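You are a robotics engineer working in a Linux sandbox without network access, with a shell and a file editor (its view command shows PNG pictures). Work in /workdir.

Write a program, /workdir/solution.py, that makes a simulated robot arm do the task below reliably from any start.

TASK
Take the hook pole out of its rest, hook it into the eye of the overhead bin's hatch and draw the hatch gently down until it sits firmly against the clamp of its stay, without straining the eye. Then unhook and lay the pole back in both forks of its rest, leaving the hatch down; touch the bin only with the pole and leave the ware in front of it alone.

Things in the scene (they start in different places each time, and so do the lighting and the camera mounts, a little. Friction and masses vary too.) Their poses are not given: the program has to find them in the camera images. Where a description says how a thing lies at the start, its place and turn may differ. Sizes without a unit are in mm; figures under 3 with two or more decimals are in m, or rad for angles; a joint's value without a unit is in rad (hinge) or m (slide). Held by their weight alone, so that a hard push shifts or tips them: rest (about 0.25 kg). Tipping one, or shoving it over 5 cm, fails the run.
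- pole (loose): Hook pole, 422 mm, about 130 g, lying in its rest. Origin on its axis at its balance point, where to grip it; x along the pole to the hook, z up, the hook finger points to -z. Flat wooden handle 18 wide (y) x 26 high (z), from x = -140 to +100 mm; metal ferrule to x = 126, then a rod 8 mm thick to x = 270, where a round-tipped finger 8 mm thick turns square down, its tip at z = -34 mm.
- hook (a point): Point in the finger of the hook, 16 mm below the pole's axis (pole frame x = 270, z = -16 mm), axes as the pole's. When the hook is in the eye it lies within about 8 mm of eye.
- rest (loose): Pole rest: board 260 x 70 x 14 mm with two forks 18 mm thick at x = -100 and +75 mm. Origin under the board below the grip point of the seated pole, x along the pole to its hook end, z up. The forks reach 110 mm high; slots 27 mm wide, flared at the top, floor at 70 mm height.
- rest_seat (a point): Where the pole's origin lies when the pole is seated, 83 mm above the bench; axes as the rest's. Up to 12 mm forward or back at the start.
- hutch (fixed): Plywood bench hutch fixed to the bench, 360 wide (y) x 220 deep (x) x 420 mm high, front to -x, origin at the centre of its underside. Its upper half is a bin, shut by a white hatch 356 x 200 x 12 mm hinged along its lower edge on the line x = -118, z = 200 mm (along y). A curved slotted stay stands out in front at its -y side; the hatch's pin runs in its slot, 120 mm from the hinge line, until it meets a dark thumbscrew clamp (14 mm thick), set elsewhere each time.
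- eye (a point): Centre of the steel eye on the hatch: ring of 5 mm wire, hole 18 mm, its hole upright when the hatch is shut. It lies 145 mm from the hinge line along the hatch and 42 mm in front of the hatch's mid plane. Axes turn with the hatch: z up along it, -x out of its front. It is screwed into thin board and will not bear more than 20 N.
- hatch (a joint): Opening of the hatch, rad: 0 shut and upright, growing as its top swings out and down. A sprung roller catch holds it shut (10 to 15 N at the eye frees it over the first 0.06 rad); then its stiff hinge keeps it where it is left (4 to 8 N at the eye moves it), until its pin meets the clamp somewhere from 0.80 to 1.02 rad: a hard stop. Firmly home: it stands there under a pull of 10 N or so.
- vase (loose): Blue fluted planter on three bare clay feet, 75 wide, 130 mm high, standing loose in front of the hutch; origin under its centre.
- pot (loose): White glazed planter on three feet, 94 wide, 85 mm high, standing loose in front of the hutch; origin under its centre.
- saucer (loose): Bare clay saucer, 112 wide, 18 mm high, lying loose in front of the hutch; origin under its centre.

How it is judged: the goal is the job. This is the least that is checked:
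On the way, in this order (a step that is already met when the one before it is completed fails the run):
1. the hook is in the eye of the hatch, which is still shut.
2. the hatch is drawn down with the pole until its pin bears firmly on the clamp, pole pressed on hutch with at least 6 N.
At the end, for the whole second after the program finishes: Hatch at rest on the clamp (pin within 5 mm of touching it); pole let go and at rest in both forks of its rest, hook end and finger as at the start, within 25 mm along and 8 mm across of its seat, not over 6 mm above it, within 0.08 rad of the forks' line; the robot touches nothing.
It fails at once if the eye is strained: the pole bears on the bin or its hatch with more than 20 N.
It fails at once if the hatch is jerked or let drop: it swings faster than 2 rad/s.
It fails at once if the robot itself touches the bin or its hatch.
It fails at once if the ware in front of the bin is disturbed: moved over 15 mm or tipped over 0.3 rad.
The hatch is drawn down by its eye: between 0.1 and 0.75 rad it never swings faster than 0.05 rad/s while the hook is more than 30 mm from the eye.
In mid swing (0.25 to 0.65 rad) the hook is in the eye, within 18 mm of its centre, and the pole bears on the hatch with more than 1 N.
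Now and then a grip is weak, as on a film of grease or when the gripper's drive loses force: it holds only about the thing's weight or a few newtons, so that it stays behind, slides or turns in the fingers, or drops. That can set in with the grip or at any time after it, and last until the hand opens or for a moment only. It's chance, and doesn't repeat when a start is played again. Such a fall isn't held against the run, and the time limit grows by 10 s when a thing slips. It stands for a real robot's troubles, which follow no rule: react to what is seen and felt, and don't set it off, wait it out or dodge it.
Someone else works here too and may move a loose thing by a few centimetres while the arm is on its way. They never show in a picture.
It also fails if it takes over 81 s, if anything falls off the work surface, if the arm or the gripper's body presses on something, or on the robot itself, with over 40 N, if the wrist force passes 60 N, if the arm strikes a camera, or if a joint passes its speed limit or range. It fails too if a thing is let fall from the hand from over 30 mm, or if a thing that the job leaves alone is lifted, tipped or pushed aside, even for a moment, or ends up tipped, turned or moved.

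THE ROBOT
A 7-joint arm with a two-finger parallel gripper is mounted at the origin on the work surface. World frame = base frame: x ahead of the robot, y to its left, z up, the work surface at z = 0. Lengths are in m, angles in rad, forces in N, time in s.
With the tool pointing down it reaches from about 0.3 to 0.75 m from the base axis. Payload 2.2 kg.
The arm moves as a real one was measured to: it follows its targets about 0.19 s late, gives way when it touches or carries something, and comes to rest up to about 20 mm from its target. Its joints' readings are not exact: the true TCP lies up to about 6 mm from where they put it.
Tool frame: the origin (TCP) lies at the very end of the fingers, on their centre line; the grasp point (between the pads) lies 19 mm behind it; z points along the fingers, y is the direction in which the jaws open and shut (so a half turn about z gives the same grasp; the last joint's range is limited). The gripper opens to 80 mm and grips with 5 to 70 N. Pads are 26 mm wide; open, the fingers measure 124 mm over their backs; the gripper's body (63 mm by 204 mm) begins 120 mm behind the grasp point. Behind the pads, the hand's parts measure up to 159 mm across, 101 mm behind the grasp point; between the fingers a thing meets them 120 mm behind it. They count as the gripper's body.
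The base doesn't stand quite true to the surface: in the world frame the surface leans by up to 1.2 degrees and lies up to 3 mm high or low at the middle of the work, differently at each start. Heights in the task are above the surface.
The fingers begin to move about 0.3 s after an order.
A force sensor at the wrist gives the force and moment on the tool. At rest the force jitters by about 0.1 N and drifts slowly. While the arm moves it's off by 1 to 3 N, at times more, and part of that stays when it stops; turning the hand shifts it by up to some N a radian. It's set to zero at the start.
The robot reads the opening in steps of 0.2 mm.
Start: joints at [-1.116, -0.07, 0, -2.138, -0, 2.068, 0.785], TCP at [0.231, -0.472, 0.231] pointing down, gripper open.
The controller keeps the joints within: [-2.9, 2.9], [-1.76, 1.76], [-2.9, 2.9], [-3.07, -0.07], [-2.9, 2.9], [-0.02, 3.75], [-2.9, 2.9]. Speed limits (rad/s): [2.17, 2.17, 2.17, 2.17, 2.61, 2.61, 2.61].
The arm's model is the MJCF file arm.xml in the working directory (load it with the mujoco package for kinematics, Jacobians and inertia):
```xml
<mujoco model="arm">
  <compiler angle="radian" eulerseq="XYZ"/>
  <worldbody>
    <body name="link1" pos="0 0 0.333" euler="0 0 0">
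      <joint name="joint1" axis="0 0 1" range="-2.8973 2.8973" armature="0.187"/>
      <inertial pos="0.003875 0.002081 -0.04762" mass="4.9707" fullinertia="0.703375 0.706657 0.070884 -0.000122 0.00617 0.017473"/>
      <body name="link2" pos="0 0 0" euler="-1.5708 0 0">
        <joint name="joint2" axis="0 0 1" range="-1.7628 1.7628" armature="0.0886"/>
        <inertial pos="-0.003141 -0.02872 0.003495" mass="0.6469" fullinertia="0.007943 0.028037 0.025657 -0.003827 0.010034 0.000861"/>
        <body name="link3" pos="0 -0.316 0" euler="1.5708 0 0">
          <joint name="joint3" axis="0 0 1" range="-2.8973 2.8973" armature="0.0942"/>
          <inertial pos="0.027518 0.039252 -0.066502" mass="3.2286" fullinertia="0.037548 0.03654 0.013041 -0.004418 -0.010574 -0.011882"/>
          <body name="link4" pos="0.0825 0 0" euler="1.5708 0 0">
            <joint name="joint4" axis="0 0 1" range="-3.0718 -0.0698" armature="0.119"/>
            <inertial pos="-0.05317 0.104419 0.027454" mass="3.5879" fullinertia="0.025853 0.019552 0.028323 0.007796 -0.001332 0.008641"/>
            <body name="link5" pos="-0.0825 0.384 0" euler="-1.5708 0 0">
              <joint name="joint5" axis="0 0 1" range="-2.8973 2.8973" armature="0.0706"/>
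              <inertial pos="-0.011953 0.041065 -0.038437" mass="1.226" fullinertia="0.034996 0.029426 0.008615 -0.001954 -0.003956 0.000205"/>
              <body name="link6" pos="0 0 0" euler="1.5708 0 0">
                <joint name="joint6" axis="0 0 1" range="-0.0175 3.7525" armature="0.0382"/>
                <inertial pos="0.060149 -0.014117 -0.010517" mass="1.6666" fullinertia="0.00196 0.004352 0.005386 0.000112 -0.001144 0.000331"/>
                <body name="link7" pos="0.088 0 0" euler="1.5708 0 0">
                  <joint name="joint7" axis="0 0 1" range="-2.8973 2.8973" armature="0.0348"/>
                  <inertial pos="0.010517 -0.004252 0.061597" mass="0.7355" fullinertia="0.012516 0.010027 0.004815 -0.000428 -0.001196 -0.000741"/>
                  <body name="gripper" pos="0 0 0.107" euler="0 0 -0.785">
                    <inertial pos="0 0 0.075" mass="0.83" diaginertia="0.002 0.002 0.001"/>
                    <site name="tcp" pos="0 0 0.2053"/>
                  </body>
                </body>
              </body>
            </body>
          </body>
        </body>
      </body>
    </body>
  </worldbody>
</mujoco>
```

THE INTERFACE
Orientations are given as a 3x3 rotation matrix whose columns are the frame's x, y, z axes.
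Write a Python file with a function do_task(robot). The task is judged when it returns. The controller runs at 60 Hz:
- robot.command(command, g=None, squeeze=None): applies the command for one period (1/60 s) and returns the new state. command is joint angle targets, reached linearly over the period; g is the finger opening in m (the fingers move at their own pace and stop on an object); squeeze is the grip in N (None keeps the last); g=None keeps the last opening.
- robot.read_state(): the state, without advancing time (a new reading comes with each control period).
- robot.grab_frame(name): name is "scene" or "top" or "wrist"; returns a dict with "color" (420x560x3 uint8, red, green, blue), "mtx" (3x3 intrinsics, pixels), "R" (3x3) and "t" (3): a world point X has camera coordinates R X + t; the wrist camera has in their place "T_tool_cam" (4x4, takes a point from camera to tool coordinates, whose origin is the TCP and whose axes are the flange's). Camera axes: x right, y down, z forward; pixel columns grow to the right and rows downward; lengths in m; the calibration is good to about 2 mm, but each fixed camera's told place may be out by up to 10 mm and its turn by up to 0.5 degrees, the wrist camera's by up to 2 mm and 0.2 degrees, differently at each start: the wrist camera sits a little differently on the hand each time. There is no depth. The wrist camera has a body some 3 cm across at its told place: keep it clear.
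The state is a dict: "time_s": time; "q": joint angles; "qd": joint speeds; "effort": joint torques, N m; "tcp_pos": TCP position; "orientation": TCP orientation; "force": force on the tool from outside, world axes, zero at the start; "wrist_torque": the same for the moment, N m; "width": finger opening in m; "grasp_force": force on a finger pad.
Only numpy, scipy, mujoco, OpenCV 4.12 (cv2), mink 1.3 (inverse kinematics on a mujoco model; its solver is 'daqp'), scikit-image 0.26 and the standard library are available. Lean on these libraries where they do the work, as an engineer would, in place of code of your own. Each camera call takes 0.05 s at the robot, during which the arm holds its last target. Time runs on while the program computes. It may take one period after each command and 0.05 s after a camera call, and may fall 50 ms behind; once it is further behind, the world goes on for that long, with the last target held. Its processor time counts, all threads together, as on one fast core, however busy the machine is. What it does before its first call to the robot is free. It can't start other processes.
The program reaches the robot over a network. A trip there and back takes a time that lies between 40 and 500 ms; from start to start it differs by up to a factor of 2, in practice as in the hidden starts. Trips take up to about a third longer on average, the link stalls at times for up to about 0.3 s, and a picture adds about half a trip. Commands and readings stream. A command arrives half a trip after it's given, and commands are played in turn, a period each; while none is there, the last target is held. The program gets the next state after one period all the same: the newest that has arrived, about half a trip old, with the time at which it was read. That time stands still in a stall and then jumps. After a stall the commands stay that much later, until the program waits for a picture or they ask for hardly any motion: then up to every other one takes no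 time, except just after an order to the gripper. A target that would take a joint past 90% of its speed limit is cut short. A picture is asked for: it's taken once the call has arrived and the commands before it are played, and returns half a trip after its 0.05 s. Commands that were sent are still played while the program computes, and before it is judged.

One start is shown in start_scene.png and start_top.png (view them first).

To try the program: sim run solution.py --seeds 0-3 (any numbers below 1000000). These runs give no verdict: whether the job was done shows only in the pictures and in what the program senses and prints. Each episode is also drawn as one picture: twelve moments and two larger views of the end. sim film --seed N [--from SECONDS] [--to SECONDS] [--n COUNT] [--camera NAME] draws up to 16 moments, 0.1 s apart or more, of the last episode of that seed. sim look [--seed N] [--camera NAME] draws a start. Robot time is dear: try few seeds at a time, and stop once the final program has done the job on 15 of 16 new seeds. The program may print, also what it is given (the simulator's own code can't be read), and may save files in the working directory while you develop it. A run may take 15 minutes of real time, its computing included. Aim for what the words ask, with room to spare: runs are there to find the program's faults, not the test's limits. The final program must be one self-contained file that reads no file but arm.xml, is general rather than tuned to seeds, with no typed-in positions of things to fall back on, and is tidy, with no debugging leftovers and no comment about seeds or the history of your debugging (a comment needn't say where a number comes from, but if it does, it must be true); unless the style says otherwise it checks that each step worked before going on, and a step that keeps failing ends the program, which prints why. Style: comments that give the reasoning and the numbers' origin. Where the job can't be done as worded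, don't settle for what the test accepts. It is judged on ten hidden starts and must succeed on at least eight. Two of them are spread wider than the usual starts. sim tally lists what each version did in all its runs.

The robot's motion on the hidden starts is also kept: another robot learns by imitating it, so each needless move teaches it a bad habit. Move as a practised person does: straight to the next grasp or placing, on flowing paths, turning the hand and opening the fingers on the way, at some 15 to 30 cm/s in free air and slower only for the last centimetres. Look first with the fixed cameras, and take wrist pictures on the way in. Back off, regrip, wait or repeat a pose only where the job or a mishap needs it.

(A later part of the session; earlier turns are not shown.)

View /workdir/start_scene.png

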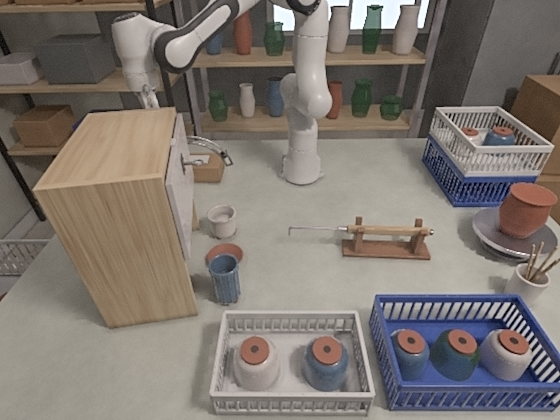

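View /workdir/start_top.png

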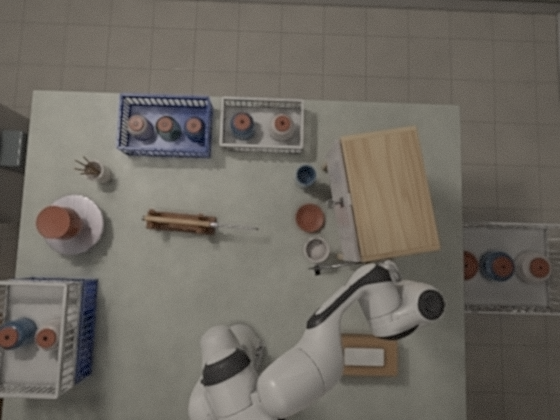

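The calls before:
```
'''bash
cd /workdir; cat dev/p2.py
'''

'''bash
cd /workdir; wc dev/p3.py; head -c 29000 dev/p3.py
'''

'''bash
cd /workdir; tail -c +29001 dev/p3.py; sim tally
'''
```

```text


# ---------------------------------------------------------------- the arm

# The arm's response, fitted to logged joint torques and angles: a spring and damper on each
# joint and another at the flange, dry friction, and a hand heavier than the controller knows.
JOINT_SPRING = np.diag([40., 30, 50, 25, 35, 25, 10])
JOINT_DAMPER = np.diag([4., 6, 5, 5, 3, 2, 1])
FLANGE_SPRING = np.diag([400.] * 3 + [15.] * 3)
FLANGE_DAMPER = np.diag([37.] * 3 + [2.] * 3)
FRICTION = np.array([.72, .92, .62, .64, .86, .72, .32])
HAND_EXCESS, POLE_WEIGHT = 3.0, 1.35
DELAY = 10          # periods from a command to the reading that shows it
SQUEEZE = 70        # the most there is: the pads alone keep the long pole from turning
NO_FORCE = (np.zeros(3), np.zeros(3))
LEVER = np.array([1, 1, 1, .25, .25, .25])      # along a path, a turn counts as travel 25 cm out


def rounded(points, count=30):
    """Samples of a polyline of pose coordinates whose corners are cut by parabolas.
    Points are (coordinates, how far from the corner the cut may begin)."""
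    X = np.array([x for x, _ in points])
    legs = norm(np.diff(X, axis=0) * LEVER, axis=1) + 1e-9
    most = 1.0 if len(legs) == 2 else .5        # a leg between two corners is shared
    line, u = [X[:1]], np.linspace(0, 1, count)[:, None] ** 1.5
    for k in range(1, len(X) - 1):
        before, after = (min(points[k][1] / legs[j], most) for j in (k - 1, k))
        a, b = X[k] + before * (X[k - 1] - X[k]), X[k] + after * (X[k + 1] - X[k])
        line.append((1 - u) ** 2 * a + 2 * u * (1 - u) * X[k] + u ** 2 * b)
    return np.vstack(line + [X[-1:]])


def timed_path(points, speed=.28, slow_start=0.0, slow_end=0.0, creep=.04):
    """One row of pose coordinates a period along rounded(points), as fast as the speed and
    the bends allow. The first and last stretches can be held to a creep."""
    line = rounded(points) * LEVER
    along = np.r_[0, np.cumsum(norm(np.diff(line, axis=0), axis=1) + 1e-9)]
    s = np.linspace(0, along[-1], 200)
    X = np.array([np.interp(s, along, column) for column in line.T]).T
    accel = .7
    bend = norm(np.gradient(np.gradient(X, s, axis=0), s, axis=0), axis=1)
    cap = np.minimum(speed ** 2, accel / (bend + 1e-6))
    cap[(s < slow_start) | (s > s[-1] - slow_end)] = creep ** 2
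    cap[[0, -1]] = 0
    v = np.sqrt(np.min(cap + 2 * accel * np.abs(s[:, None] - s), axis=1))
    t = np.r_[0, np.cumsum(2 * np.diff(s) / (v[1:] + v[:-1]))]
    ticks = np.arange(-4, t[-1] / DT + 6) * DT
    s = uniform_filter1d(np.interp(ticks, t, s), 9, mode="nearest")
    return np.array([np.interp(s, along, column) for column in line.T]).T / LEVER


class Arm:
    """Tracks tool poses to about a millimetre although the arm is soft and sticky, by adding
    to each target the deflection that the needed joint torques take."""

    def __init__(self, robot):
        self.robot = robot
        self.model = mujoco.MjModel.from_xml_path("arm.xml")
        self.ik = mink.Configuration(self.model)
        self.reach = mink.FrameTask("tcp", "site", 1.0, .3)
        # The spare freedom is spent on keeping joint 3 still, and so the elbow upright.
        self.posture = mink.PostureTask(self.model, cost=1e-4 + 1e-2 * np.eye(7)[2])
        self.limits = [mink.ConfigurationLimit(self.model)]
        self.state = robot.read_state()
        self.posture.set_target(self.state["q"])
        self.opening = None
        self.holding = False
        self.silent = 0             # periods without a new reading
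        self.trim = np.zeros(7)
        self.slide = np.zeros(7)
        self.free_air = []
        self.bias, self.zero = np.zeros(3), np.zeros(3)
        self.recent = deque([(self.state["force"], self.state["orientation"])], maxlen=12)
        self.ik.update(self.state["q"])
        self.plan = deque([self.ik.q.copy()] * 20, maxlen=20)
        self.target = self.tool

    @property
    def tool(self):
        T = np.eye(4)
        T[:3, :3], T[:3, 3] = self.state["orientation"], self.state["tcp_pos"]
        return T

    @property
    def time(self):
        return self.state["time_s"]

    @property
    def stalled(self):
        """Ordinary jitter on the link repeats a reading up to three times."""
        return self.silent > 3

    def force(self, count=4):
        """Outside force, averaged over the last readings."""
        return np.mean([f - R @ self.bias for f, R in list(self.recent)[-count:]],
                       axis=0) - self.zero

    def tare(self):
        self.zero = self.zero + self.force(12)

    def learn_bias(self):
        """The force reading holds an offset that turns with the hand. It is fitted to the
        readings taken in free air so far."""
        F = np.array([f for f, _ in self.free_air]).ravel()
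        A = np.vstack([np.c_[R, np.eye(3)] for _, R in self.free_air])
        self.bias = np.linalg.solve(A.T @ A + 2 * np.diag([1, 1, 1, 0, 0, 0]), A.T @ F)[:3]

    def picture(self, name):
        frame = self.robot.grab_frame(name)
        self.state = self.robot.read_state()
        self.recent.extend([(self.state["force"], self.state["orientation"])] * 6)
        return frame

    def jacobian(self, point):
        J = np.zeros((6, 7))
        mujoco.mj_jac(self.model, self.ik.data, J[:3], J[3:], point, self.model.nbody - 1)
        return J

    def step(self, target, push=None, learn=False):
        """One period towards a tool pose. push = (force, point) marks contact: that force is
        exerted there, and position errors are no longer trimmed away."""
        self.target = target
        self.reach.set_target(mink.SE3.from_matrix(target))
        for _ in range(2):
            self.ik.integrate_inplace(mink.solve_ik(
                self.ik, [self.reach, self.posture], 1.0, "daqp", 1e-6, limits=self.limits), 1.0)
        self.plan.append(self.ik.q.copy())
        plan = np.array(self.plan)
        q, speed = plan[-1], (plan[-1] - plan[-2]) / DT
        accel = (plan[-1] - 2 * plan[-3] + plan[-5]) / (2 * DT) ** 2
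        # The link's delay varies, so the reading is compared with the nearest recent target.
        errors = plan[:-6] - self.state["q"]
        errors = errors[:-1, None] + np.linspace(0, 1, 6)[:, None] * np.diff(errors, axis=0)[:, None]
        errors = errors.reshape(-1, 7)
        error = errors[np.argmin(norm(errors, axis=1))]

        data = self.ik.data
        J = self.jacobian(data.xpos[-1])
        spring = JOINT_SPRING + J.T @ FLANGE_SPRING @ J
        damper = JOINT_DAMPER + J.T @ FLANGE_DAMPER @ J
        inertial = np.zeros(7)
        mujoco.mj_crb(self.model, data)
        mujoco.mj_mulM(self.model, data, inertial, np.clip(accel, -4, 4))
        # Friction is offset in the way each joint has to go, a little short so it can't hunt.
        self.slide += .3 * (np.clip((speed + 2 * error) / .006, -1, 1) - self.slide)
        torque = (damper @ speed + inertial + .9 * FRICTION * self.slide
                  + J[2] * HAND_EXCESS
                  + self.jacobian(target[:3, 3])[2] * POLE_WEIGHT * self.holding)
        if push is None:
            self.trim = np.clip(self.trim + 2.2 * DT * np.clip(error, -.004, .004), -.02, .02)
        else:
            torque += self.jacobian(push[1])[:3].T @ push[0]
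        command = q + self.trim + np.linalg.solve(spring, torque)
        before = self.time
        self.state = self.robot.command(command, self.opening, SQUEEZE)
        self.silent = self.silent + 1 if self.time == before else 0
        self.recent.append((self.state["force"], self.state["orientation"]))
        if learn:
            self.free_air.append(self.recent[-1])

    def hold(self, seconds, until=lambda: False, **options):
        """Keeps the target. Returns True if until() came about in time."""
        for _ in range(round(seconds / DT)):
            if until():
                return True
            self.step(self.target, **options)
        return False

    def move(self, frame, stations, stop=lambda: False, push=None, learn=False, **pace):
        """Moves a frame fixed to the tool through stations: poses, or (pose, corner cut).
        Returns False if stop() cut the move short."""
        stations = [s if isinstance(s, tuple) else (s, 0) for s in [self.target @ frame, *stations]]
        rows = timed_path([(coordinates(T), cut) for T, cut in stations], **pace)
        back = inv(frame)
        for k, x in enumerate(rows):
            if stop():
                # Brake along the path over 0.2 s rather than dead.
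                for u in k - 1 + np.cumsum(np.linspace(1, 0, 12)):
                    x = [np.interp(u, np.arange(len(rows)), column) for column in rows.T]
                    self.step(pose(x[:3], *x[3:]) @ back, push)
                return False
            self.step(pose(x[:3], *x[3:]) @ back, push, learn)
        return True

    def settle(self, frame, height):
        """Lets the arm finish a descent: until the frame is within height of its target, or
        has met something. After a stall the arm is further behind than usual."""
        self.hold(.05, push=NO_FORCE)
        self.hold(.5, until=lambda: self.miss(frame)[2] < height or norm(self.force()) > 1.5)

    def miss(self, frame):
        """How far a frame fixed to the tool is from its target, in its own axes."""
        return (inv(self.target @ frame) @ self.tool @ frame)[:3, 3]
```

```text
  715  4360 36542 dev/p3.py


# ---------------------------------------------------------------- the job

# The pole in the tool frame as it is taken: its hook away from the wrist camera, which keeps
# joint 7 in mid range, and its axis 32 mm behind the finger tips, which leaves room to slip.
GRASP = pose((0, 0, -.032), np.pi, 0, np.pi)
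OPEN = .06
LOOK = .15                                      # from this high the wrist camera sees all the handle
OVER_SEAT = pose((-.015, 0, .115))              # from here it sees the rest's end past the held pole
EMPTY = .008                                    # the 18 mm handle reads 14 mm or more
# The pads can't take much moment about their axis, so the pole pulls along its length and is
# raised towards the way the eye travels: 0.28 rad below level at first, atan(42 / 145).
FIRST_PITCH = .28
EYE_RADIUS = norm(EYE)
WIRE_RADIUS, WIRE_TO_FINGER = .0115, .0065      # from the ring's centre; axis to axis in contact
CATCH_FORCE = 17.0                              # between the catch's 15 N and the eye's 20 N
PULL_SPRING = 58.0                              # N at the hook for a target 1 rad of swing ahead
FIRM_FORCE = 12.0                               # the task's 10 N and the reading's error


def up(T, height):
    return pose((0, 0, height)) @ T


def told(frame):
    T = np.eye(4)
    T[:3, :3], T[:3, 3] = frame["R"], frame["t"]
    return T


class Job:
    def __init__(self, robot):
        self.arm = Arm(robot)
        self.grip = GRASP           # the pole in the tool frame
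        self.offset = np.eye(4)     # from the fixed cameras' world to the arm's, near the hutch
        self.offset_known = False
        self.angle = 0.0            # the hatch's opening
        self.hooked = self.down = self.rest_moved = False
        self.fresh_look = False     # the pole has just been seen in its rest from above

    def say(self, text):
        print(f"{self.arm.time:5.1f} s  {text}")

    # ------------------------------------------------------------ seeing

    def survey(self):
        """Finds the hutch and the rest, the bench's lean and the fixed cameras' true places."""
        frames = [self.arm.picture(name) for name in ("scene", "top")]
        self.first = views = [View(frame, told(frame)) for frame in frames]
        top = views[1]
        middle = np.array([.55, 0, 0])      # of the arm's reach; the search covers all of it
        turns = np.arange(0, np.pi, .1)
        hutch, _ = find_slab(top, up(pose(middle), .42), (.22, .36), .65, turns, .03)
        hutch = up(hutch, -.42)
        top.hide(hutch, box((-.14, .14), (-.21, .21), (0, .42)))
        rest, _ = find_slab(top, up(pose(middle), .03), (.26, .07), .5, turns)
        top.hidden[:] = 0
        # A rectangle has two ways round: the hatch faces the rest, and the hook the hutch.
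        way = hutch[:3, 3] - rest[:3, 3]
        hutch, rest = (T if T[:3, 0] @ way > 0 else T @ pose(yaw=np.pi) for T in (hutch, rest))
        rest = rest @ pose((-BOARD_X, 0, -.03))

        def on_bench(x, T, own):
            return (pose(middle + (0, 0, x[0]), 0, x[1], x[2]) @ pose(-middle) @ T
                    @ pose((own[0], own[1], 0), own[2]))

        def camera(x, k):
            return nudge(x[10 + 6 * k:16 + 6 * k]) @ views[k].T

        shapes = [(outline(HUTCH, [apply(hatch_pose(np.eye(4), 0), HATCH)]),
                   lambda x: on_bench(x, hutch, x[3:6])),
                  (outline(REST, [apply(SEAT, HANDLE)], 2), lambda x: on_bench(x, rest, x[6:9]))]
        shapes += [(cue, lambda x: on_bench(x, rest, x[6:9]) @ SEAT @ pose((x[9], 0, 0)))
                   for cue in (handle_ends, rod)]
        terms = [(view, cue, lambda x, k=k, place=place: camera(x, k) @ place(x))
                 for k, view in enumerate(views) for cue, place in shapes]
        spread = [.002, .01, .01] + [.03, .03, .1] * 2 + [.01] + ([.005] * 3 + [.004] * 3) * 2
        x, found = fit(terms, spread, (12, 7, 4, 2, 2))
        if min(found[0], found[1], found[4], found[5]) < .3:
            return False
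        self.seen_hutch = self.hutch = on_bench(x, hutch, x[3:6])
        self.rest = on_bench(x, rest, x[6:9])
        self.pole = self.rest @ SEAT @ pose((x[9], 0, 0))
        views[0].T, views[1].T = camera(x, 0), camera(x, 1)
        return True

    def wrist_view(self):
        frame = self.arm.picture("wrist")
        view = View(frame, inv(self.arm.tool @ frame["T_tool_cam"]))
        for part in fingers(self.arm.state["width"]):
            view.hide(self.arm.tool, part)
        return view

    def look_at_rest(self, close=False):
        """Places the rest, and the pole if it lies there, from a wrist picture. The search is
        wide, because someone may have moved it. From close by the handle's ends are hidden."""
        view = self.wrist_view()
        holding = self.arm.holding
        if holding:
            view.hide(self.arm.tool @ self.grip, box((-.15, .11), (-.013, .013), (-.014, .014)))
        board = pose((BOARD_X, 0, .014))
        coarse, _ = find_slab(view, self.rest @ board, (.26, .07), .08, np.arange(-.4, .41, .08))
        level = [.0005, .002, .002] if holding or close else [.005, .006, .006]
        best = (-1,)
        starts = [(coarse @ inv(board), .06), (self.rest, .006 if holding else .06)]
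        for start, turn in starts[::-1] if holding or close else starts:
            def rest(x, start=start):
                return start @ pose(x[:3], *x[3:6])

            covers = [] if holding else [apply(inv(self.rest) @ self.pole, HANDLE)]
            x, (found,) = fit([(view, outline(REST, covers, 5), lambda x: view.T @ rest(x))],
                              [.02, .02, level[0], turn, *level[1:]], (20, 10, 5, 4, 4))
            best = max(best, (found, rest(x)), key=lambda option: option[0])
            if found > .8:
                break
        self.say(f"rest {best[0]:.2f} moved {np.round(coordinates(inv(self.rest)@best[1])[:4]*1000,1)}")  #DBG
        if best[0] < (.7 if holding else .5):
            return False
        along = (inv(self.rest) @ self.pole)[0, 3]
        # Past the held pole only one side shows. Unless the rest has really moved, its place
        # as seen from the grasp is the better one.
        change = coordinates(inv(self.rest) @ best[1])
        if not holding or norm(change[:2]) > .007 or abs(change[3]) > .04:
            self.rest = best[1]

        def pole(x):
            return self.rest @ pose((along + x[0], x[1], 0), x[2]) @ SEAT

        self.pole = pole(np.zeros(3))
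        if holding:
            return True
        x, (sides, ends, _) = fit([(view, cue, lambda x: view.T @ pole(x))
                                   for cue in (handle_top, handle_ends, rod)],
                                  [1e-4 if close else .02, .003, .015], (6, 3, 3))
        if not close and ends < 1:
            # Its ends are not where expected: look for them all along the forks.
            shifts = np.arange(-.06, .061, .002)
            cues = [handle_ends(view, view.T @ pole(x + (d, 0, 0)), 2) for d in shifts]
            fits = [weight @ np.exp(-(offset / 3) ** 2) for _, _, offset, weight in cues]
            x[0] += shifts[np.argmax(fits)]
            ends = max(fits) / 8
        self.pole = pole(x)
        self.say(f"  lying {sides:.2f} {ends:.2f} {np.round(coordinates(inv(self.rest@SEAT)@self.pole)[:4]*1000,1)}")  #DBG
        return close or (sides > .3 and ends > .3)

    def fixed_view(self, name):
        """A picture from a fixed camera, and the tool's pose in that camera's world."""
        first = self.first[name == "top"]
        view = View(self.arm.picture(name), first.T, first)
        view.tool = inv(self.offset) @ self.arm.tool
        for part in fingers(self.arm.state["width"]):
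            view.hide(view.tool, part)
        return view

    def find_rest(self, scene):
        """Follows the rest with the scene camera, which sees all of it but less exactly than
        the wrist camera. True if it has been moved."""
        if self.arm.holding:
            scene.hide(scene.tool @ self.grip, box((-.15, .11), (-.015, .015), (-.02, .02)))
        board = pose((BOARD_X, 0, .014))
        coarse, _ = find_slab(scene, self.rest @ board, (.26, .07), .12, np.arange(-.5, .51, .08))

        def rest(x):
            return coarse @ inv(board) @ pose(x[:3], x[3])

        covers = [] if self.arm.holding else [apply(SEAT, HANDLE)]
        x, found = fit([(scene, outline(REST, covers, 2), lambda x: scene.T @ rest(x))],
                       [.03, .03, .001, .1], (12, 6, 3, 2))
        self.say(f"find rest {found} {np.round(coordinates(inv(self.rest)@rest(x))*1000)}")  #DBG
        # The two cameras disagree by up to 1 cm and 0.01 rad about a rest that has not moved.
        change = coordinates(inv(self.rest) @ rest(x))
        moved = found[0] > .5 and (norm(change[:2]) > .02 or abs(change[3]) > .04)
        if moved:
            self.rest, self.pole = rest(x), rest(x) @ inv(self.rest) @ self.pole
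        return moved

    def look_at_pole(self, views, at_hutch=True):
        """Fits the held pole in fixed-camera views, the scene's first. What differs from the
        arm's own account is shared between slip in the fingers and the offset between
        cameras and arm; once that offset is known, nearly all of it goes to slip."""
        if self.arm.state["width"] < EMPTY:
            raise Dropped
        scene, tool = views[0], views[0].tool
        known = at_hutch and self.offset_known
        loose = [.001] * 3 + [.002] * 2 if known else [.005] * 3 + [.006] * 2
        best = (-1,)
        for slip in (.003, .02):
            start = self.grip
            if slip > .003:
                # Not where it was. The fingers let it slip only in the plane of their pads.
                side = pose((-.02, 0, 0), roll=np.pi / 2)
                coarse, _ = find_slab(scene, tool @ GRASP @ side, (.24, .03), (.12, .036),
                                      np.arange(-.8, .81, .05), .012)
                start = inv(tool) @ coarse @ inv(side)

            def grip(x, start=start):
                return start @ pose((x[0], 0, x[1]), 0, x[2])

            def error(x):
                turn = x[6] * np.array([0, 0, 1]) + x[7] * tool[:3, 1]
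                return nudge(np.r_[tool[:3, 3] + x[3:6], turn]) @ pose(-tool[:3, 3])

            terms = [(view, cue, lambda x, view=view: view.T @ error(x) @ view.tool @ grip(x))
                     for view in views for cue in (outline([HANDLE], (), 2), handle_ends, rod)]
            terms.append((scene, finger, terms[0][2]))
            x, found = fit(terms, [slip, slip, .05] + loose, (8, 4, 2, 2))
            score = found[0] * (1 + 2 * found[1]) / 3
            if score > best[0]:
                best = (score, grip(x), error(x), found, x)
            if score > .6:
                break
        self.say(f"pole {np.round(best[3],2)} x {np.round(best[4]*1000,1)} grip {np.round(coordinates(inv(GRASP)@best[1])*1000,1)}")  #DBG
        if best[0] < .3:
            return False
        self.grip = best[1]
        if at_hutch:
            self.offset, self.offset_known = self.offset @ inv(best[2]), True
            self.hutch = self.offset @ self.seen_hutch
        return True

    def look_at_hook(self):
        """Updates the grip, and returns the hatch's opening as seen; None if the pole is not."""
        views = [self.fixed_view(name) for name in ("scene", "top")]
        if not self.look_at_pole(views):
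            return None
        self.rest_moved = not self.hooked and self.find_rest(views[0])
        expected = self.angle_held(0) if self.hooked else self.angle
        return find_opening(views, self.seen_hutch, expected)

    # ------------------------------------------------------------ planning

    def way_out(self, goal):
        """The shortest way from the start to a goal that keeps the hand clear of the hutch
        and its stay, as stations for Arm.move."""
        hand = apply(inv(GRASP), np.vstack([
            box((-.015, .015), (-.045, .045), (0,)),                        # finger tips
            box((-.02, .02), (-.062, 0, .062), (-.04, -.08)),               # their backs
            box((-.032, .032), (-.08, 0, .08), (-.12,)),
            box((-.032, .032), (-.102, 0, .102), (-.139, -.17, -.205)),     # body
            box((.1,), (-.035, 0), (-.17, -.2))]))                          # wrist camera
        blocks = np.array([[(-.125, -.18, 0), (.11, .18, .42)],             # hutch
                           [(-.25, -.195, .22), (-.06, -.175, .335)],       # stay
                           [(-.245, -.22, .24), (-.19, -.175, .3)]])        # its thumbscrew
        to_hutch = inv(self.hutch)
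        a, b = coordinates(self.arm.target @ GRASP), coordinates(goal)
        ahead = (b - a)[:3] / norm((b - a)[:3])
        best = (np.inf,)
        for rise, aside, on in itertools.product((0, .08, .16, .24, .32), (0, .06, .12, .18),
                                                 (0, .1, .2)):
            via = a + (b - a) * (.05 + on)
            via[:3] = a[:3] + on * ahead - aside * self.hutch[:3, 1] + (0, 0, rise)
            curve = rounded([(a, 0), (via, 1), (b, 0)], 22)[1:-1]
            turns = np.exp(1j * curve[:, 3:4]) * (hand[:, 0] + 1j * hand[:, 1])
            P = np.dstack([turns.real, turns.imag, 0 * turns.real + hand[:, 2]]) + curve[:, None, :3]
            P = apply(to_hutch, P)[:, :, None]
            beyond = np.maximum(blocks[:, 0] - P, P - blocks[:, 1])
            gap = norm(np.maximum(beyond, 0), axis=3) + np.minimum(beyond.max(axis=3), 0)
            gap = gap.min(axis=(1, 2))
            # 4 cm is wanted; from a start that is nearer than that, at least never nearer still.
            cost = (norm(np.diff(curve[:, :3], axis=0), axis=1).sum()
                    + 2 * np.maximum(.04 - gap, 0).sum() + 40 * (min(gap[0], .04) - min(gap.min(), .04))
                    + 5 * max(0, .29 - norm(curve[:, :2], axis=1).min()))
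            if cost < best[0]:
                best = (cost, via, gap[0], gap[1:].min())
        self.say(f"way {np.round(best[1][:3]-a[:3],2)} gap {best[2]:.3f} {best[3]:.3f}")  #DBG
        return [(pose(best[1][:3], *best[1][3:]), 1), goal]

    def plan_pull(self):
        """Chooses the pole's heading and last pitch. Square to the hatch and steep is best for
        the eye, but the handle then ends low, so it must clear the rest and the clutter."""
        top = self.first[1]
        # Thin bright things and blue things are clutter; shadows are neither.
        rims = cv2.morphologyEx(top.light, cv2.MORPH_TOPHAT, np.ones((7, 7)))
        clutter = ((rims > 16) | (top.warm < -15)).astype(np.uint8)
        own = np.zeros_like(clutter)
        top.paint(own, apply(top.T @ self.first_rest, box((-.2, .34), (-.07, .07), (0, .11))))
        room = cv2.distanceTransform(1 - clutter * (1 - own), cv2.DIST_L2, 3)
        handle = np.array([(x, 0, -.013) for x in np.linspace(-.15, 0, 7)])
        best = (np.inf,)
        for turn, pitch in itertools.product(np.arange(-.5, .51, .05), (.5, .42, .34, .26, .2)):
            self.heading, self.last_pitch = heading(self.hutch) + turn, pitch
            P = apply(self.in_eye(1.05, 1) @ inv(HOOK), handle)
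            R = apply(inv(self.rest), P)
            gap = min(norm(np.maximum(np.maximum(low - R, R - high), 0), axis=1).min()
                      for low, high in (((-.143, -.035, 0), (.118, .035, .014)),
                                        ((-.11, -.035, 0), (.085, .035, .113))))
            C = apply(top.T, P)
            aside = sample(room, top.pixels(C)) * C[:, 2] / top.K[0, 0]
            # The clutter's height is not seen; it is taken to be that of the forks.
            gap = min(gap, np.hypot(aside, np.maximum(R[:, 2] - .11, 0)).min())
            stretch = max(0, norm(P[-1, :2]) - .67)
            cost = 2 * turn ** 2 + 1.5 * (.5 - pitch) + 25 * max(0, .04 - gap) + 10 * stretch
            if cost < best[0]:
                best = (cost, self.heading, pitch, gap)
        _, self.heading, self.last_pitch, _ = best
        self.say(f"pull turn {wrap(self.heading-heading(self.hutch)):.2f} pitch {self.last_pitch} gap {best[3]:.3f}")  #DBG

    def pitch(self, angle):
        return FIRST_PITCH + (self.last_pitch - FIRST_PITCH) * angle

    def in_eye(self, angle, drawn=0):
        """The hook's pose in the eye at an opening: centred, or drawn against the wire."""
        pitch = self.pitch(angle)
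        # The outer wire is kept 10.5 mm under the pole's axis, 4 mm short of the crook.
        play = WIRE_RADIUS * np.cos(angle - pitch) - WIRE_TO_FINGER
        sink = .0055 + WIRE_RADIUS * np.sin(angle - pitch)
        eye = apply(hatch_pose(self.hutch, angle), EYE)
        return pose(eye, self.heading, pitch) @ pose((-drawn * play, 0, -sink))

    def pulled_to(self, planned, drawn):
        """The hook's target for a planned opening. Any lead over the hatch beyond the delay's
        worth goes straight along the pole, since pressing the crook down would turn the grip."""
        on_arc = min(planned, self.angle + .055)
        lead = (planned - on_arc) * EYE_RADIUS * self.lever(on_arc)
        return self.in_eye(on_arc, drawn) @ pose((-lead, 0, 0))

    def angle_held(self, drawn=1):
        """The hatch's opening as told by where the hook now is."""
        hook = self.arm.tool @ self.grip @ HOOK
        angle = self.angle
        for _ in range(3):
            ahead = (self.in_eye(angle, drawn)[:3, 3] - hook[:3, 3]) @ hook[:3, 0]
            angle = np.clip(angle + ahead / (EYE_RADIUS * self.lever(angle)), -.2, 1.25)
        return angle

    def lever(self, angle):
        """The share of a pull along the pole that swings the hatch."""
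        return (np.cos(angle + FIRST_PITCH - self.pitch(angle))
                * np.cos(self.heading - heading(self.hutch)))

    # ------------------------------------------------------------ acting

    def slack(self):
        return self.arm.state["grasp_force"] < SQUEEZE / 2 or self.arm.state["width"] < EMPTY

    def bumped(self):
        """Fast moves throw the force reading off by a few newtons, but not by this much."""
        return norm(self.arm.force(6)) > 9

    def held_at(self):
        """Where the fingers are on the pole: along it, below its axis, and their turn."""
        x = coordinates(inv(self.grip) @ GRASP)
        return x[0], -x[2], x[4]

    def reach_pole(self):
        """From above the rest down to the grasp, checked again just before the fingers shut."""
        arm = self.arm
        for _ in range(4):
            if self.fresh_look or self.look_at_rest():
                self.fresh_look = False
                arm.tare()
                low = (arm.target @ GRASP - self.pole)[2, 3] < .07
                if arm.move(GRASP, [(up(self.pole, .07), .04), self.pole][int(low):],
                            slow_end=.008, creep=.06, stop=lambda: arm.force()[2] > 6):
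                    arm.hold(.1)
                    if self.look_at_rest(close=True):
                        off = np.abs(coordinates(inv(self.pole) @ arm.tool @ GRASP))
                        self.say(f"grasp off {np.round(off*1000,1)}")  #DBG
                        if norm(off[:2]) > .008 or off[3] > .03:
                            arm.move(GRASP, [self.pole], speed=.1)
                        return
                arm.move(GRASP, [up(arm.target @ GRASP, LOOK)])
            self.find_rest(self.fixed_view("scene"))
            arm.move(GRASP, [up(self.pole, LOOK)])
            arm.hold(.1)
        raise Failed("the pole is not seen in its rest, or can't be reached")

    def take_pole(self):
        arm = self.arm
        self.reach_pole()
        for _ in range(3):
            arm.opening = 0.0
            # The last millimetres are put right while the fingers get going.
            arm.move(GRASP, [self.pole], speed=.02)
            if arm.hold(1.2, until=lambda: not self.slack(), push=NO_FORCE):
                x = coordinates(inv(GRASP) @ inv(arm.tool) @ self.pole)
                self.grip = GRASP @ pose((x[0], 0, x[2]), 0, x[4])
                arm.holding = True
                arm.tare()
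                return
            self.say("the fingers do not grip: closing them afresh")
            self.let_go()
        raise Failed("the fingers do not grip the pole")

    def let_go(self):
        arm = self.arm
        arm.opening, arm.holding = OPEN, False
        if not arm.hold(2, until=lambda: arm.state["width"] > .028, push=NO_FORCE):
            raise Failed("the fingers do not open")

    def over_rest(self):
        """Whether the pole is still, or again, down between the forks or just above them."""
        x = coordinates(inv(self.rest @ SEAT) @ self.arm.target @ self.grip)
        return abs(x[0]) < .05 and abs(x[1]) < .03 and x[2] < .09

    def behind(self, hook):
        """A station out in front of the hatch, the handle raised clear of the rest."""
        return pose(hook[:3, 3] - .09 * pose(yaw=self.heading)[:3, 0], self.heading, .15)

    def hover(self):
        """Where the hook waits to be aimed: far enough from eye and hatch to allow for a
        centimetre of error, and further out under a hatch that leans over it."""
        return self.in_eye(self.angle) @ pose((-.006 - .03 * self.angle, 0, .046))

    def carry_to_eye(self):
        arm = self.arm
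        self.plan_pull()
        for _ in range(4):
            hover, here = self.hover(), arm.target @ self.grip @ HOOK
            stations = [(self.behind(hover), .1), hover]
            if self.over_rest():
                # Straight up until the finger tips clear the forks.
                stations.insert(0, (up(here, self.rest[2, 3] + .205 - here[2, 3]), .07))
            elif norm((here - hover)[:3, 3]) < .12:
                stations = [hover]
            if arm.move(self.grip @ HOOK, stations, slow_start=.005, creep=.08,
                        stop=lambda: self.slack() or self.bumped()):
                return
            if self.over_rest():
                self.say("the grip has given way at the lift: taking the pole afresh")
                if not self.lower(self.pole):
                    raise WeakGrip
                self.let_go()
                self.fresh_look = True
                self.take_pole()
            else:
                self.say("the grip or the load has changed on the way: looking at the pole")
                self.look_at_pole([self.fixed_view("scene")], at_hutch=False)
                self.require_grip()
        raise WeakGrip

    def require_grip(self):
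        along, below, turn = self.held_at()
        if self.slack() or abs(along) > .04 or below < -.018 or abs(turn) > .2:
            raise WeakGrip

    def hook_in(self):
        """From a hover near the eye: aim by the pictures, then lower the finger along its own
        axis. It has 5 mm of play; if it lands on the wire, the way it is pushed is the way in."""
        arm = self.arm
        hint = np.zeros(3)
        for _ in range(6):
            arm.hold(.1)
            seen = self.look_at_hook()
            if seen is None:
                continue
            self.require_grip()
            hook = self.grip @ HOOK
            if self.rest_moved or abs(seen - self.angle) > .07:
                self.angle = seen
                self.plan_pull()
                arm.move(hook, [self.hover()], speed=.15)
                continue
            centred = self.in_eye(self.angle) @ pose(hint)
            arm.tare()
            arm.move(hook, [centred @ pose((0, 0, .031))], speed=.08)
            arm.hold(.8, until=lambda: norm(arm.miss(hook)[:2]) < .002)
            self.say(f"aimed {np.round(arm.miss(hook)*1000,1)}")  #DBG
            pushes = [np.zeros(3)]

            def landed():
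                pushes.append(arm.force() @ centred[:3, :3])
                return norm(pushes[-1]) > 3 or self.slack()

            arm.move(hook, [centred], speed=.04, stop=landed)
            arm.settle(hook, .003)
            self.say(f"in {np.round((inv(centred)@arm.tool@hook)[:3,3]*1000,1)} F {np.round(max(pushes,key=norm),1)}")  #DBG
            self.hooked = True
            if (inv(centred) @ arm.tool @ hook)[2, 3] < .008:
                return
            self.say("the finger has met the wire: aiming again")
            hint += np.clip(.003 * pushes[-1], -.003, .003) * (1, 1, 0)
            arm.move(hook, [centred @ pose((0, 0, .044))], speed=.1)
            self.hooked = False
        raise Failed("the hook does not go into the eye")

    def draw_down(self):
        """Pulls until the hatch stands firm or stops following. Returns whether it stood
        firm, and the greatest pull.
        The swing's pace falls as the pull nears its allowance, so the force creeps up to the
        catch's release and, at the end, to a firm pull on the clamp. Whatever the hatch lags
        behind the plan is turned into pull, so the hook stays on the eye's arc."""
        arm = self.arm
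        back = inv(self.grip @ HOOK)
        shut = self.angle == 0
        planned = checked = self.angle = self.angle_held()
        check = .3 if shut else checked + .13
        plans = deque([planned] * DELAY, maxlen=DELAY)
        past = deque(maxlen=24)
        hinge, peak_force = [], 0.0
        pull = rate = 0.0
        push, firm = NO_FORCE, False
        for k in range(int(14 / DT)):
            if arm.stalled:
                arm.step(arm.target, push)
                continue
            self.angle = self.angle_held()
            felt = norm(arm.force())
            peak_force = max(peak_force, felt)
            past.append((self.angle, felt))
            angles, forces = np.array(past).T
            if .25 < self.angle < .7:
                hinge.append(felt * self.lever(self.angle))
            allowed = CATCH_FORCE
            if self.angle > .15:
                # Enough to move the hinge as felt so far, and 5 N over for the clamp.
                stiff = np.median(hinge) if hinge else 5.0
                allowed = np.clip(stiff / self.lever(self.angle) + 5, FIRM_FORCE, 14)
            if k % 12 == 0: self.say(f"  ang {self.angle:.3f} plan {planned:.3f} pull {pull:.1f} F {np.round(arm.force() @ (arm.tool@self.grip)[:3,:3],1)} allowed {allowed:.1f} miss {np.round((inv(self.in_eye(self.angle,1))@arm.tool@self.grip@HOOK)[:3,3]*1000,1)} gf {arm.state['grasp_force']:.0f}")  #DBG2
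            firm = (len(past) == past.maxlen and np.ptp(angles) < .012
                    and forces.min() > allowed - 2.5 and felt > allowed - 1)
            no_catch = shut and self.angle > .055 and peak_force < 5.5
            if firm or no_catch or self.angle > 1.12 or self.slack():
                break
            # A pole sliding through greasy fingers can feel like the hinge, so the hatch is
            # watched: every quarter radian, and sooner if the pull goes light.
            light = forces[-12:].mean() < 1.7 and self.angle > max(checked + .08, .15)
            faint_catch = shut and checked < .1 and self.angle > .14 and peak_force < 7
            if self.angle > check or light or faint_catch:
                scene = self.fixed_view("scene")
                checked = self.angle = self.angle_held()
                seen = find_opening([scene], self.seen_hutch, checked - .02)
                self.say(f"check {seen:.3f} {checked:.3f}")  #DBG
                if seen < checked - .08:
                    break
                check = checked + .28
                plans.extend([planned] * (DELAY // 2))
            fastest = .28 if .1 < self.angle < .75 else .2
            rate += .2 * (np.clip((allowed - felt) / (.6 * PULL_SPRING), -.2, fastest) - rate)
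            lag = plans[0] - self.angle
            planned += (rate - 2.5 * lag) * DT
            pull = np.clip(pull + 2.5 * lag * PULL_SPRING * DT, 0, allowed + 2)
            plans.append(planned)
            hook = self.pulled_to(planned, 1)
            push = (-pull * hook[:3, 0], hook[:3, 3])
            arm.step(hook @ back, push)
        self.say(f"end of pull: firm {firm} angle {self.angle:.3f} force {norm(arm.force()):.1f} peak {peak_force:.1f} hinge {np.median(hinge) if hinge else 0:.1f}")  #DBG
        # Let the pull go, and centre the finger in the ring.
        for u in np.linspace(0, 1, 20):
            hook = self.pulled_to(planned + u * (self.angle - planned), 1 - u * u)
            arm.step(hook @ back, push=(-pull * (1 - u) * hook[:3, 0], hook[:3, 3]))
        arm.hold(.1, push=NO_FORCE)
        return firm, peak_force

    def slides_back(self):
        """After a slide, pushes the finger against the back of the ring. A grip that is still
        weak lets the pole slide back to its balance point, without which it would swing down
        once unhooked. A grip that has recovered does not."""
        arm = self.arm
        hook, along = self.grip @ HOOK, self.held_at()[0]
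        centred = self.in_eye(self.angle)
        play = (inv(self.in_eye(self.angle, 1)) @ centred)[0, 3]
        arm.tare()
```

```text
  # The soft arm gives about 2.5 mm a newton, so the target lies 16 mm further on. The
        # move ends early by what the hand goes on during the delay.
        arm.move(hook, [centred @ pose((play - along + .016, 0, 0))], speed=.025, push=NO_FORCE,
                 stop=lambda: (norm(arm.force()) > 7
                               or (inv(centred) @ arm.tool @ hook)[0, 3] > play - along - .007))
        arm.move(hook, [arm.tool @ hook], speed=.1, push=NO_FORCE)
        arm.move(hook, [arm.tool @ hook @ pose((-play, 0, 0))], speed=.06, push=NO_FORCE)
        self.angle = self.angle_held(0) if self.look_at_hook() else 0.0
        return self.held_at()[0] - along > .004

    def work_hatch(self):
        """Hooks in and pulls, and goes on from wherever the hatch is after a miss or a slip."""
        arm = self.arm
        slips = 0
        for _ in range(5):
            if not self.hooked:
                self.carry_to_eye()
                self.hook_in()
            firm, peak_force = self.draw_down()
            before = self.held_at()[0]
            seen = self.look_at_hook()
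            if seen is None:
                seen = self.look_at_hook()
            if seen is None:
                raise Failed("the pole is not seen in the hand")
            held = self.angle_held(0)
            slid = before - self.held_at()[0] > .006
            # The first 0.1 rad may not show in the pictures, but the catch is felt.
            self.angle = held if seen or (peak_force > 5.5 and held > .05) else 0.0
            if abs((seen or self.angle) - held) > (.1 if seen else .045):
                self.say("the hook is not in the eye")
                self.angle, self.hooked = seen, False
                arm.move(self.grip @ HOOK, [arm.target @ self.grip @ HOOK @ pose((0, 0, .04))],
                         speed=.1)
            elif firm and self.angle > .72:         # the clamp is at 0.80 rad or more
                self.down = True
                self.say(f"the hatch stands on the clamp at {self.angle:.2f} rad")
                return
            elif slid:
                self.say("the pole has slid in the fingers")
                slips += 1
                if self.slides_back() or slips > 1:
                    raise WeakGrip
            self.require_grip()
        raise Failed("the hatch does not come down to the clamp")

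    def seat(self):
        """Where to lay the pole: its seat, unless slipped fingers would then meet a fork."""
        along = self.held_at()[0]
        return self.rest @ SEAT @ pose((np.clip(along, -.066, .042) - along, 0, 0))

    def carry_back(self, speed):
        """Out of the eye along the finger, back from under the hatch, and over the rest."""
        arm = self.arm
        for _ in range(3):
            hook = self.grip @ HOOK
            here, above = arm.target @ hook, self.seat() @ OVER_SEAT @ HOOK
            if not self.hooked:
                if not self.over_rest():
                    near = norm((here - self.hover())[:3, 3]) < .1
                    arm.move(hook, [(self.behind(here), .1), above][int(not near):], speed=speed)
                return
            out = here @ pose((0, 0, .042))
            if arm.move(hook, [(out, .012), (self.behind(out), .1), above], speed=speed,
                        slow_start=.026, creep=.06, stop=self.bumped):
                self.hooked = False
                return
            self.say("the hook has caught: easing off")
            arm.move(hook, [arm.tool @ hook], speed=.1, push=NO_FORCE)
            seen = self.look_at_hook()
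            self.angle = self.angle if seen is None else seen
            centred = self.in_eye(self.angle)
            self.hooked = norm((arm.tool @ self.grip @ HOOK - centred)[:3, 3]) < .028
            if self.hooked:
                arm.move(self.grip @ HOOK, [centred], speed=.06, push=NO_FORCE)
        raise Failed("the hook does not come out of the eye")

    def lower(self, seat):
        """Lowers the pole into the forks. True if it has got down there, or is there already
        and the fingers are empty."""
        arm = self.arm
        height = (inv(seat) @ arm.target @ self.grip)[2, 3]
        stations = [(up(seat, .055), .012), up(seat, -.003)][int(height < .06):]
        arm.move(self.grip, stations, speed=.15, slow_end=.008, creep=.025,
                 stop=lambda: arm.force()[2] > 4)
        arm.settle(self.grip, .006)
        self.say(f"laid {np.round(coordinates(inv(seat)@arm.tool@self.grip)*1000,1)} F {np.round(arm.force(),1)}")  #DBG
        self.pole = seat
        return (inv(seat) @ arm.tool @ self.grip)[2, 3] < .01 or arm.state["width"] < EMPTY

    def lay_back(self):
        """Checks pole, hatch and rest from above the rest, and lays the pole in the forks."""
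        arm = self.arm
        for _ in range(5):
            if not self.over_rest():
                scene = self.fixed_view("scene")
                self.look_at_pole([scene], at_hutch=False)
                seen = find_opening([scene], self.seen_hutch, self.angle)
                if self.down and 0 < seen < self.angle - .1:
                    self.say("the hatch has been lifted off the clamp")
                    self.down, self.angle = False, seen
                if self.find_rest(scene) or not self.look_at_rest():
                    arm.move(self.grip, [self.seat() @ OVER_SEAT])
                    arm.hold(.1)
                    continue
                arm.tare()
            if self.lower(self.seat()):
                return
            self.say("the pole has met the top of a fork: looking again")
            arm.move(self.grip, [(up(arm.target @ self.grip, .05), .02), self.seat() @ OVER_SEAT],
                     speed=.15)
            arm.hold(.1)
        raise Failed("the pole does not go into the forks")

    def withdraw(self):
        """Opens the hand and lifts it. True if the pole is seen to lie in its seat."""
        arm = self.arm
        self.let_go()
        here = arm.target @ GRASP
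        above = up(self.pole, LOOK)
        arm.move(GRASP, [(up(here, .08), .04), above] if here[2, 3] < above[2, 3] - .08 else [above])
        arm.hold(.1)
        self.fresh_look = self.look_at_rest()
        return self.fresh_look and abs((inv(self.rest) @ self.pole)[0, 3]) < .016

    def run(self):
        arm = self.arm
        if not any(self.survey() for _ in range(3)):
            raise Failed("the hutch and the rest are not seen")
        self.first_rest = self.rest
        arm.opening = OPEN
        arm.move(GRASP, self.way_out(up(self.pole, LOOK)), learn=True, speed=.37)
        arm.hold(.1, learn=True)
        arm.learn_bias()
        for _ in range(4):
            self.take_pole()
            try:
                speed = .28
                try:
                    if not self.down:
                        self.work_hatch()
                except WeakGrip:
                    self.say("the grip is weak: laying the pole back to take it afresh")
                    speed = .17
                self.carry_back(speed)
                self.lay_back()
            except Dropped:
                self.say("the pole has left the fingers")
                self.hooked = False
            if self.withdraw() and self.down:
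                self.say("done: the hatch is down and the pole lies in its rest")
                return
        raise Failed("the pole keeps slipping")


def do_task(robot):
    job = Job(robot)
    try:
        job.run()
    except Failed as reason:
        job.say(f"stopped: {reason}")
version 1, dev/cap.py: 12 runs, on seeds 0-11; peak wrist force 0 N, highest fall 0 mm, largest shift of a thing to be left alone 0 mm
version 2, dev/exp1.py: 1 runs, on seeds 0; peak wrist force 3 N, highest fall 0 mm, largest shift of a thing to be left alone 0 mm
version 3, dev/dbg2.py: 2 runs, on seeds 0-1; peak wrist force 15 N, highest fall 0 mm, largest shift of a thing to be left alone 0 mm
version 4, dev/dbg.py: 6 runs, on seeds 2-7; peak wrist force 14 N, highest fall 50 mm, largest shift of a thing to be left alone 0 mm
version 5, dev/dbg.py: 8 runs, on seeds 8-15; peak wrist force 14 N, highest fall 0 mm, largest shift of a thing to be left alone 0 mm
The program as it stands hasn't run.
```

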